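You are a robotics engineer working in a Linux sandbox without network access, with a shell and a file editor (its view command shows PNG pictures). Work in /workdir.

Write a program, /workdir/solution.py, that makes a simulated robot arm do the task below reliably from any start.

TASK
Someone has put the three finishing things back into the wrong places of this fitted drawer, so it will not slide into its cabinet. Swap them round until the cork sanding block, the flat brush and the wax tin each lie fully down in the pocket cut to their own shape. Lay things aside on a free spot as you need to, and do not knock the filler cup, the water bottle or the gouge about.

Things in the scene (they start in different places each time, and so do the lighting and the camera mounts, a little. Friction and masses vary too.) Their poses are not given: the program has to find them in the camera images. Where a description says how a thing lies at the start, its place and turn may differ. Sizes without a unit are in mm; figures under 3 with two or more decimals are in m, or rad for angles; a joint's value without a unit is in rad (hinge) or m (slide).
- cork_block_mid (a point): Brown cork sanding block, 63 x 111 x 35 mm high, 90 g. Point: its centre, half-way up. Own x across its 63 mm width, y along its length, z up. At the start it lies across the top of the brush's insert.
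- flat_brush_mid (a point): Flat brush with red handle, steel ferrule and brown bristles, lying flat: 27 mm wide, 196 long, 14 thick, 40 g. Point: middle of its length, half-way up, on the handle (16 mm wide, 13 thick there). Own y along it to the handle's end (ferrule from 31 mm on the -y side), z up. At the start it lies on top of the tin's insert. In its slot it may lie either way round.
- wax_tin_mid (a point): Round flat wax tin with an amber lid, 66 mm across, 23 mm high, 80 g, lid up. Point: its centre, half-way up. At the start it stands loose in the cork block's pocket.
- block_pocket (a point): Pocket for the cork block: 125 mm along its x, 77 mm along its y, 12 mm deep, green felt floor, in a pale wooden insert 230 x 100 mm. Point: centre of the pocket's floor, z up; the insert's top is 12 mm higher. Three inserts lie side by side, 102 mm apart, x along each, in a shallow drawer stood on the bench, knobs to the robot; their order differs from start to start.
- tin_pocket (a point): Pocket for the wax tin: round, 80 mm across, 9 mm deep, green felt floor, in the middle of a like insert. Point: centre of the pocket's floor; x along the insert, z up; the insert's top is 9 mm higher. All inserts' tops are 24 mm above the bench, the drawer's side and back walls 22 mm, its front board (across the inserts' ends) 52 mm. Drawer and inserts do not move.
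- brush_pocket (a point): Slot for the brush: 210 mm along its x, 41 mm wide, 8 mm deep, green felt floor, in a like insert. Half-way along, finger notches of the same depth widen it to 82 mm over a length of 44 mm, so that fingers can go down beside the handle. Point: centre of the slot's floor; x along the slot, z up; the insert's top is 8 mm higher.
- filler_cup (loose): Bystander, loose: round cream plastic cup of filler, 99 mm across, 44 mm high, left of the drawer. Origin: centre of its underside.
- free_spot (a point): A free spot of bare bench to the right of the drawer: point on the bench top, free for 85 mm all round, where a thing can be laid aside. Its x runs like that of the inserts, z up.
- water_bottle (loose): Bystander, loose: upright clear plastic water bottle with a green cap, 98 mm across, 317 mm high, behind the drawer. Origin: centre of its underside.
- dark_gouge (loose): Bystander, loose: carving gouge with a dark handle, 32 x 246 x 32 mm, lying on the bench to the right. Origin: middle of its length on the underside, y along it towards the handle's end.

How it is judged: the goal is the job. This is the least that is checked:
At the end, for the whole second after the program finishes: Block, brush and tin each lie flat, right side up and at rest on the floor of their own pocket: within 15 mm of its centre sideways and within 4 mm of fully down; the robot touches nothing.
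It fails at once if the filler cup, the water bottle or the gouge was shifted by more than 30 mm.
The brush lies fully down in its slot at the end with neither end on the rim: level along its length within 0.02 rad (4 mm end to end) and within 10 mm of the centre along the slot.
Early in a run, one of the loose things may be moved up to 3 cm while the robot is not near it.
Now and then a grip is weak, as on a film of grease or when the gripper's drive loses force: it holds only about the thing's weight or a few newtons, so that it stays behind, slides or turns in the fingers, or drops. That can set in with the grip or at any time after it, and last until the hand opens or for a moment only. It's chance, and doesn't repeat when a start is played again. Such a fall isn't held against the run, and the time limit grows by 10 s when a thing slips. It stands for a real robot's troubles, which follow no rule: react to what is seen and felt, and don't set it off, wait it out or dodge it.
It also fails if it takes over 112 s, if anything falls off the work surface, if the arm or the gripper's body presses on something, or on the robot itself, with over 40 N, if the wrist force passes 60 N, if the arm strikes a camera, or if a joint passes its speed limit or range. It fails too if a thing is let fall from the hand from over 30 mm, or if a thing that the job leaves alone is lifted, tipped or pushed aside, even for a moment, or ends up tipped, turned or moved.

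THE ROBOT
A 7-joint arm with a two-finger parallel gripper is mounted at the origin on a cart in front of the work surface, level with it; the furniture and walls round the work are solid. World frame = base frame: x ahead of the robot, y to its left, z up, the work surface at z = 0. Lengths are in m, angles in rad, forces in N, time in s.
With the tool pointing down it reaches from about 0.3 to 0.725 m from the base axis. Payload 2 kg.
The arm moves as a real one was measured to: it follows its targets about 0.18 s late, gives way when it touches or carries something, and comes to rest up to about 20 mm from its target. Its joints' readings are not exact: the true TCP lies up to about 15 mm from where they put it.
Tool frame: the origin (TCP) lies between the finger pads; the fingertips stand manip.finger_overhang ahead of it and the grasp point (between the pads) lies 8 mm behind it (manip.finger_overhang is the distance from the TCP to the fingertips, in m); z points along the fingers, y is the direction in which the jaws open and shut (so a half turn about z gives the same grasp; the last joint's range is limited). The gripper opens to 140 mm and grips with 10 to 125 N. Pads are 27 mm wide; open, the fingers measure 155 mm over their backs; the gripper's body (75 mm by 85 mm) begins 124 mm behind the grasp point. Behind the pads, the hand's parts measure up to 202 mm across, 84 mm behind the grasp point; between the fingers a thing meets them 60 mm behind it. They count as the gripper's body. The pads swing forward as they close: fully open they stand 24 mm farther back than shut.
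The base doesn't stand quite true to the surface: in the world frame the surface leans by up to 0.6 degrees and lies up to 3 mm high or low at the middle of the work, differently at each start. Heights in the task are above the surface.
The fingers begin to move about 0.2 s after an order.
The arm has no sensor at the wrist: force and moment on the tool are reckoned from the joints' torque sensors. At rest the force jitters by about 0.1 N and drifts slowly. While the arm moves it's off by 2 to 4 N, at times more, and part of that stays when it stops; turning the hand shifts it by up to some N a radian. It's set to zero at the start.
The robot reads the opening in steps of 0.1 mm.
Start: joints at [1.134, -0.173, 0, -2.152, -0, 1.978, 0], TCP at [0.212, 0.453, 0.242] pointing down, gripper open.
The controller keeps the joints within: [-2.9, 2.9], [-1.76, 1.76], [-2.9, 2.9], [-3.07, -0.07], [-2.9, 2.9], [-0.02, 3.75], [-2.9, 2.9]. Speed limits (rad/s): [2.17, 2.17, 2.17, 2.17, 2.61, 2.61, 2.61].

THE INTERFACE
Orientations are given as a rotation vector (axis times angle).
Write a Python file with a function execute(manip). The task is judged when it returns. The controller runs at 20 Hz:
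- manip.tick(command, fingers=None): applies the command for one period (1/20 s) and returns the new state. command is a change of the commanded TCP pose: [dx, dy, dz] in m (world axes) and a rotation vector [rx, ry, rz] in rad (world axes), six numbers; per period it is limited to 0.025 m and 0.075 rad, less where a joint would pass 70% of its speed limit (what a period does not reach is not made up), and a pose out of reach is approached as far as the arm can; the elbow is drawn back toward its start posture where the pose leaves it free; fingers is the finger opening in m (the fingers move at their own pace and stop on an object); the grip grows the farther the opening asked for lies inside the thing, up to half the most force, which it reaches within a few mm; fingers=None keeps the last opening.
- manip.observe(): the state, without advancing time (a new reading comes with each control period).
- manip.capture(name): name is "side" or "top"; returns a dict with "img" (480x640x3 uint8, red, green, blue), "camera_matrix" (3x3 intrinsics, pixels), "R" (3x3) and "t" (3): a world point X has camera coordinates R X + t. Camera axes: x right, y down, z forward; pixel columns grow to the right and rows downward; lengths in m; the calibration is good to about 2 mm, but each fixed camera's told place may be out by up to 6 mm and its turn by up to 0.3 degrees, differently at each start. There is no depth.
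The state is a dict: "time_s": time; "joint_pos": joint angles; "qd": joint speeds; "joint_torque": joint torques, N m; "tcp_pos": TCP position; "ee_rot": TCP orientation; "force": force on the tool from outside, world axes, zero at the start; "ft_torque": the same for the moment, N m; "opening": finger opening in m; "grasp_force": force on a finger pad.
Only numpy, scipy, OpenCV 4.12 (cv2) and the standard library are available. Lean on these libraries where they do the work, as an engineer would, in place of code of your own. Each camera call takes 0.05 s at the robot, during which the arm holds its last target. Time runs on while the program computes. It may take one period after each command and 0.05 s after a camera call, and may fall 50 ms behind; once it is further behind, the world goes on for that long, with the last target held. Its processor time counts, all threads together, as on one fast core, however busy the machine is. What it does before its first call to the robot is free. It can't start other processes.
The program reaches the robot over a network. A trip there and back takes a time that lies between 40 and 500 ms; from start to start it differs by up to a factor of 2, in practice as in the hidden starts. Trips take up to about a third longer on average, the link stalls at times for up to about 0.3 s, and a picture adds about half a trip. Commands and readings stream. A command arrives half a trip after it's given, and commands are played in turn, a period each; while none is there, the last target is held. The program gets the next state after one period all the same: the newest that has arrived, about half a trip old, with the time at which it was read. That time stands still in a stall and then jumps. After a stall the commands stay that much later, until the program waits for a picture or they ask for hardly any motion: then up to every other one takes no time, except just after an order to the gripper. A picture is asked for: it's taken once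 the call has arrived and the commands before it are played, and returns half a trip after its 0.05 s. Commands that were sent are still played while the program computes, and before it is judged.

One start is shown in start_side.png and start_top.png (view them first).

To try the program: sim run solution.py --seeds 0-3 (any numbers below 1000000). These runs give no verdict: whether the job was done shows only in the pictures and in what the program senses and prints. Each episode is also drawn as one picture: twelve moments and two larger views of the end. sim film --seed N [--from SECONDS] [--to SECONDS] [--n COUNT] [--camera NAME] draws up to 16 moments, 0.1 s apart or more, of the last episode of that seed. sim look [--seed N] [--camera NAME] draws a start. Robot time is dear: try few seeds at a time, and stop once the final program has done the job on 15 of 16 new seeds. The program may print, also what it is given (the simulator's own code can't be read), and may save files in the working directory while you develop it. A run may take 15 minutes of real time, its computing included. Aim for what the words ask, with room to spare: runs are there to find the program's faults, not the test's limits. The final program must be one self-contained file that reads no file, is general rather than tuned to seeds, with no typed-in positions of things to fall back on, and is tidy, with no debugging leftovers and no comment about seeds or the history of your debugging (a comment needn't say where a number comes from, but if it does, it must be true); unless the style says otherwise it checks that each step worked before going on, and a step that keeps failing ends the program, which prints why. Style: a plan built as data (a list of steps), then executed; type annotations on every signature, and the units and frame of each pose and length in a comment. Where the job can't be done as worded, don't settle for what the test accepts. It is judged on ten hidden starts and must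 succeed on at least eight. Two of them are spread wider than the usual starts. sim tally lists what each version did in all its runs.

View /workdir/start_side.png

View /workdir/start_top.png

```bash
cd /workdir; ls -la; sim --help; nproc; python3 -V
```

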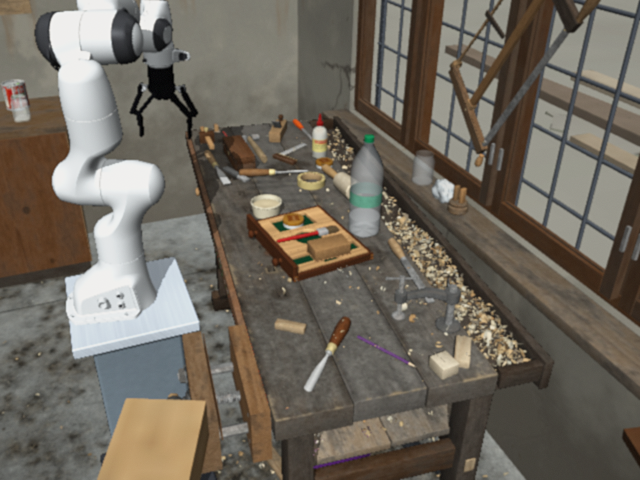

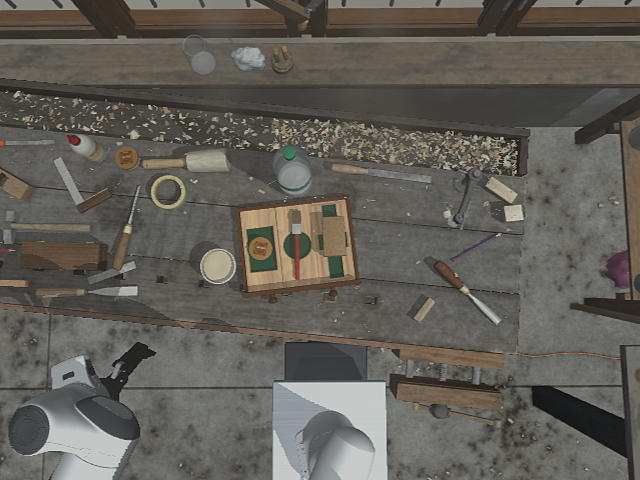

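```text
total 888
drwxr-xr-x  3 agent agent   4096 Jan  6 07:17 .
drwxr-xr-x 23 root  root    4096 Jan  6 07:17 ..
drwxr-xr-x  2 agent agent   4096 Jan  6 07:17 pics
-rw-r--r--  1 agent agent 437289 Jan  1  1970 start_side.png
-rw-r--r--  1 agent agent 455054 Jan  1  1970 start_top.png
usage: sim [-h] {run,look,film,tally} ...

positional arguments:
  {run,look,film,tally}

options:
  -h, --help            show this help message and exit
4
Python 3.13.15
```

```bash
cd /workdir; for c in run look film tally; do sim $c --help; done; ls pics; python3 -c "import cv2,scipy,numpy;print(cv2.__version__,scipy.__version__,numpy.__version__)"; python3 -c "import matplotlib"
mkdir -p dev; cat > dev/grab.py <<'E'
import pickle,time,os,numpy as np
def execute(manip):
    s=manip.observe(); print(s, manip.finger_overhang, [a for a in dir(manip) if not a.startswith('_')])
    d={n:manip.capture(n) for n in ('top','side')}
    print({n:(d[n]['camera_matrix'],d[n]['R'],-d[n]['R'].T@d[n]['t']) for n in d}, manip.observe()['time_s'])
    pickle.dump(d,open('/workdir/dev/g_%d.pkl'%time.time_ns(),'wb'))
E
time sim run dev/grab.py --seeds 0-1; ls dev pics
```

```text
usage: sim run [-h] [--seeds SEEDS] [--film] program

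positional arguments:
  program

options:
  -h, --help     show this help message and exit
  --seeds SEEDS
  --film
usage: sim look [-h] [--seed SEED] [--camera CAMERA]

options:
  -h, --help       show this help message and exit
  --seed SEED
  --camera CAMERA
usage: sim film [-h] [--seed SEED] [--from START] [--to STOP] [--n N]
                [--camera CAMERA]

options:
  -h, --help       show this help message and exit
  --seed SEED
  --from START
  --to STOP
  --n N
  --camera CAMERA
usage: sim tally [-h] [program]

positional arguments:
  program

options:
  -h, --help  show this help message and exit
4.12.0 1.16.1 2.3.5
seed 0: ran (1.57 s)
  peaks (forces smoothed over 0.04 s; joint_speed as a share of its limit): {'wrist_N': 0.04, 'joint_speed': 0.0}
  printed:
    {'time_s': 0.0, 'joint_pos': array([ 1.13399298e+00, -1.70077704e-01,  1.35206240e-05, -2.15204313e+00,
            2.11390464e-08,  1.97817559e+00,  1.32743422e-05]), 'qd': array([-6.86152132e-04,  8.35454781e-06, -3.36957335e-04,  2.35450513e-04,
            2.73725857e-04,  1.26596653e-03,  3.18167520e-04]), 'joint_torque': array([ -0.08899062, -26.38540253,  -0.22630009,  24.15329696,
             0.65271262,   2.59143094,   0.08553297]), 'tcp_pos': array([0.21130692, 0.45260768, 0.2403538 ]), 'ee_rot': array([ 2.64826778,  1.68625599, -0.0050163 ]), 'force': array([0., 0., 0.]), 'ft_torque': array([-0.00145145, -0.00093885, -0.00218321]), 'grasp_force': 0.0, 'opening': 0.139971} 0.011 ['IKError', 'capture', 'finger_overhang', 'observe', 'tick']
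    {'top': (array([[471.10476213,   0.        , 317.91225981],
           [  0.        , 471.10476213, 239.44670082],
           [  0.        ,   0.        ,   1.        ]]), array([[ 0.0026728 , -0.99998906, -0.00383842],
           [-0.99604106, -0.00232115, -0.08886408],
           [ 0.08885419,  0.00406074, -0.99603637]]), array([0.44676684, 0.03328234, 1.36955611])), 'side': (array([[626.03047392,   0.        , 318.85748591],
           [  0.        , 626.03047392, 229.85697489],
           [  0.        ,   0.        ,   1.        ]]), array([[ 0.90979792, -0.4143966 , -0.02330685],
           [-0.22686547, -0.44948391, -0.86400016],
           [ 0.34756267,  0.79135306, -0.50295181]]), array([-0.08307938, -1.4165807 ,  0.96921863]))} 0.2417
seed 1: ran (1.57 s)
  peaks (forces smoothed over 0.04 s; joint_speed as a share of its limit): {'wrist_N': 0.07, 'joint_speed': 0.0}
  printed:
    {'time_s': 0.0, 'joint_pos': array([ 1.13400156e+00, -1.70043348e-01,  1.58296148e-06, -2.15204180e+00,
            2.12913055e-06,  1.97820199e+00, -3.60940541e-06]), 'qd': array([-6.44985703e-04, -8.61841978e-05,  8.16480986e-04,  1.09645878e-03,
            7.36278657e-04, -1.71676677e-04,  4.96101857e-04]), 'joint_torque': array([ -0.21866526, -26.10428147,  -0.36579744,  24.23544123,
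             0.67350046,   2.62376191,   0.08576637]), 'tcp_pos': array([0.21131035, 0.45261309, 0.24033955]), 'ee_rot': array([ 2.64825676,  1.68627292, -0.00502844]), 'force': array([0., 0., 0.]), 'ft_torque': array([ 0.00215441, -0.0049292 ,  0.00145835]), 'grasp_force': 0.0, 'opening': 0.139971} 0.011 ['IKError', 'capture', 'finger_overhang', 'observe', 'tick']
    {'top': (array([[471.10476213,   0.        , 317.91225981],
           [  0.        , 471.10476213, 239.44670082],
           [  0.        ,   0.        ,   1.        ]]), array([[-0.0192336 , -0.99979669,  0.0060538 ],
           [-0.99823355,  0.0188624 , -0.05633811],
           [ 0.05621247, -0.00712669, -0.99839339]]), array([0.45758878, 0.03096067, 1.3630042 ])), 'side': (array([[626.03047392,   0.        , 318.85748591],
           [  0.        , 626.03047392, 229.85697489],
           [  0.        ,   0.        ,   1.        ]]), array([[ 0.91439541, -0.40447728, -0.01670801],
           [-0.2282113 , -0.48094555, -0.84652879],
           [ 0.33436602,  0.77787499, -0.53208069]]), array([-0.05737547, -1.40562406,  1.00337253]))} 0.2417
2 run
dev:
g_1799219860044808562.pkl
g_1799219860049530479.pkl
grab.py

pics:
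Traceback (most recent call last):
  File "<string>", line 1, in <module>
    import matplotlib
ModuleNotFoundError: No module named 'matplotlib'

real	0m6.274s
user	0m0.025s
sys	0m0.004s
```

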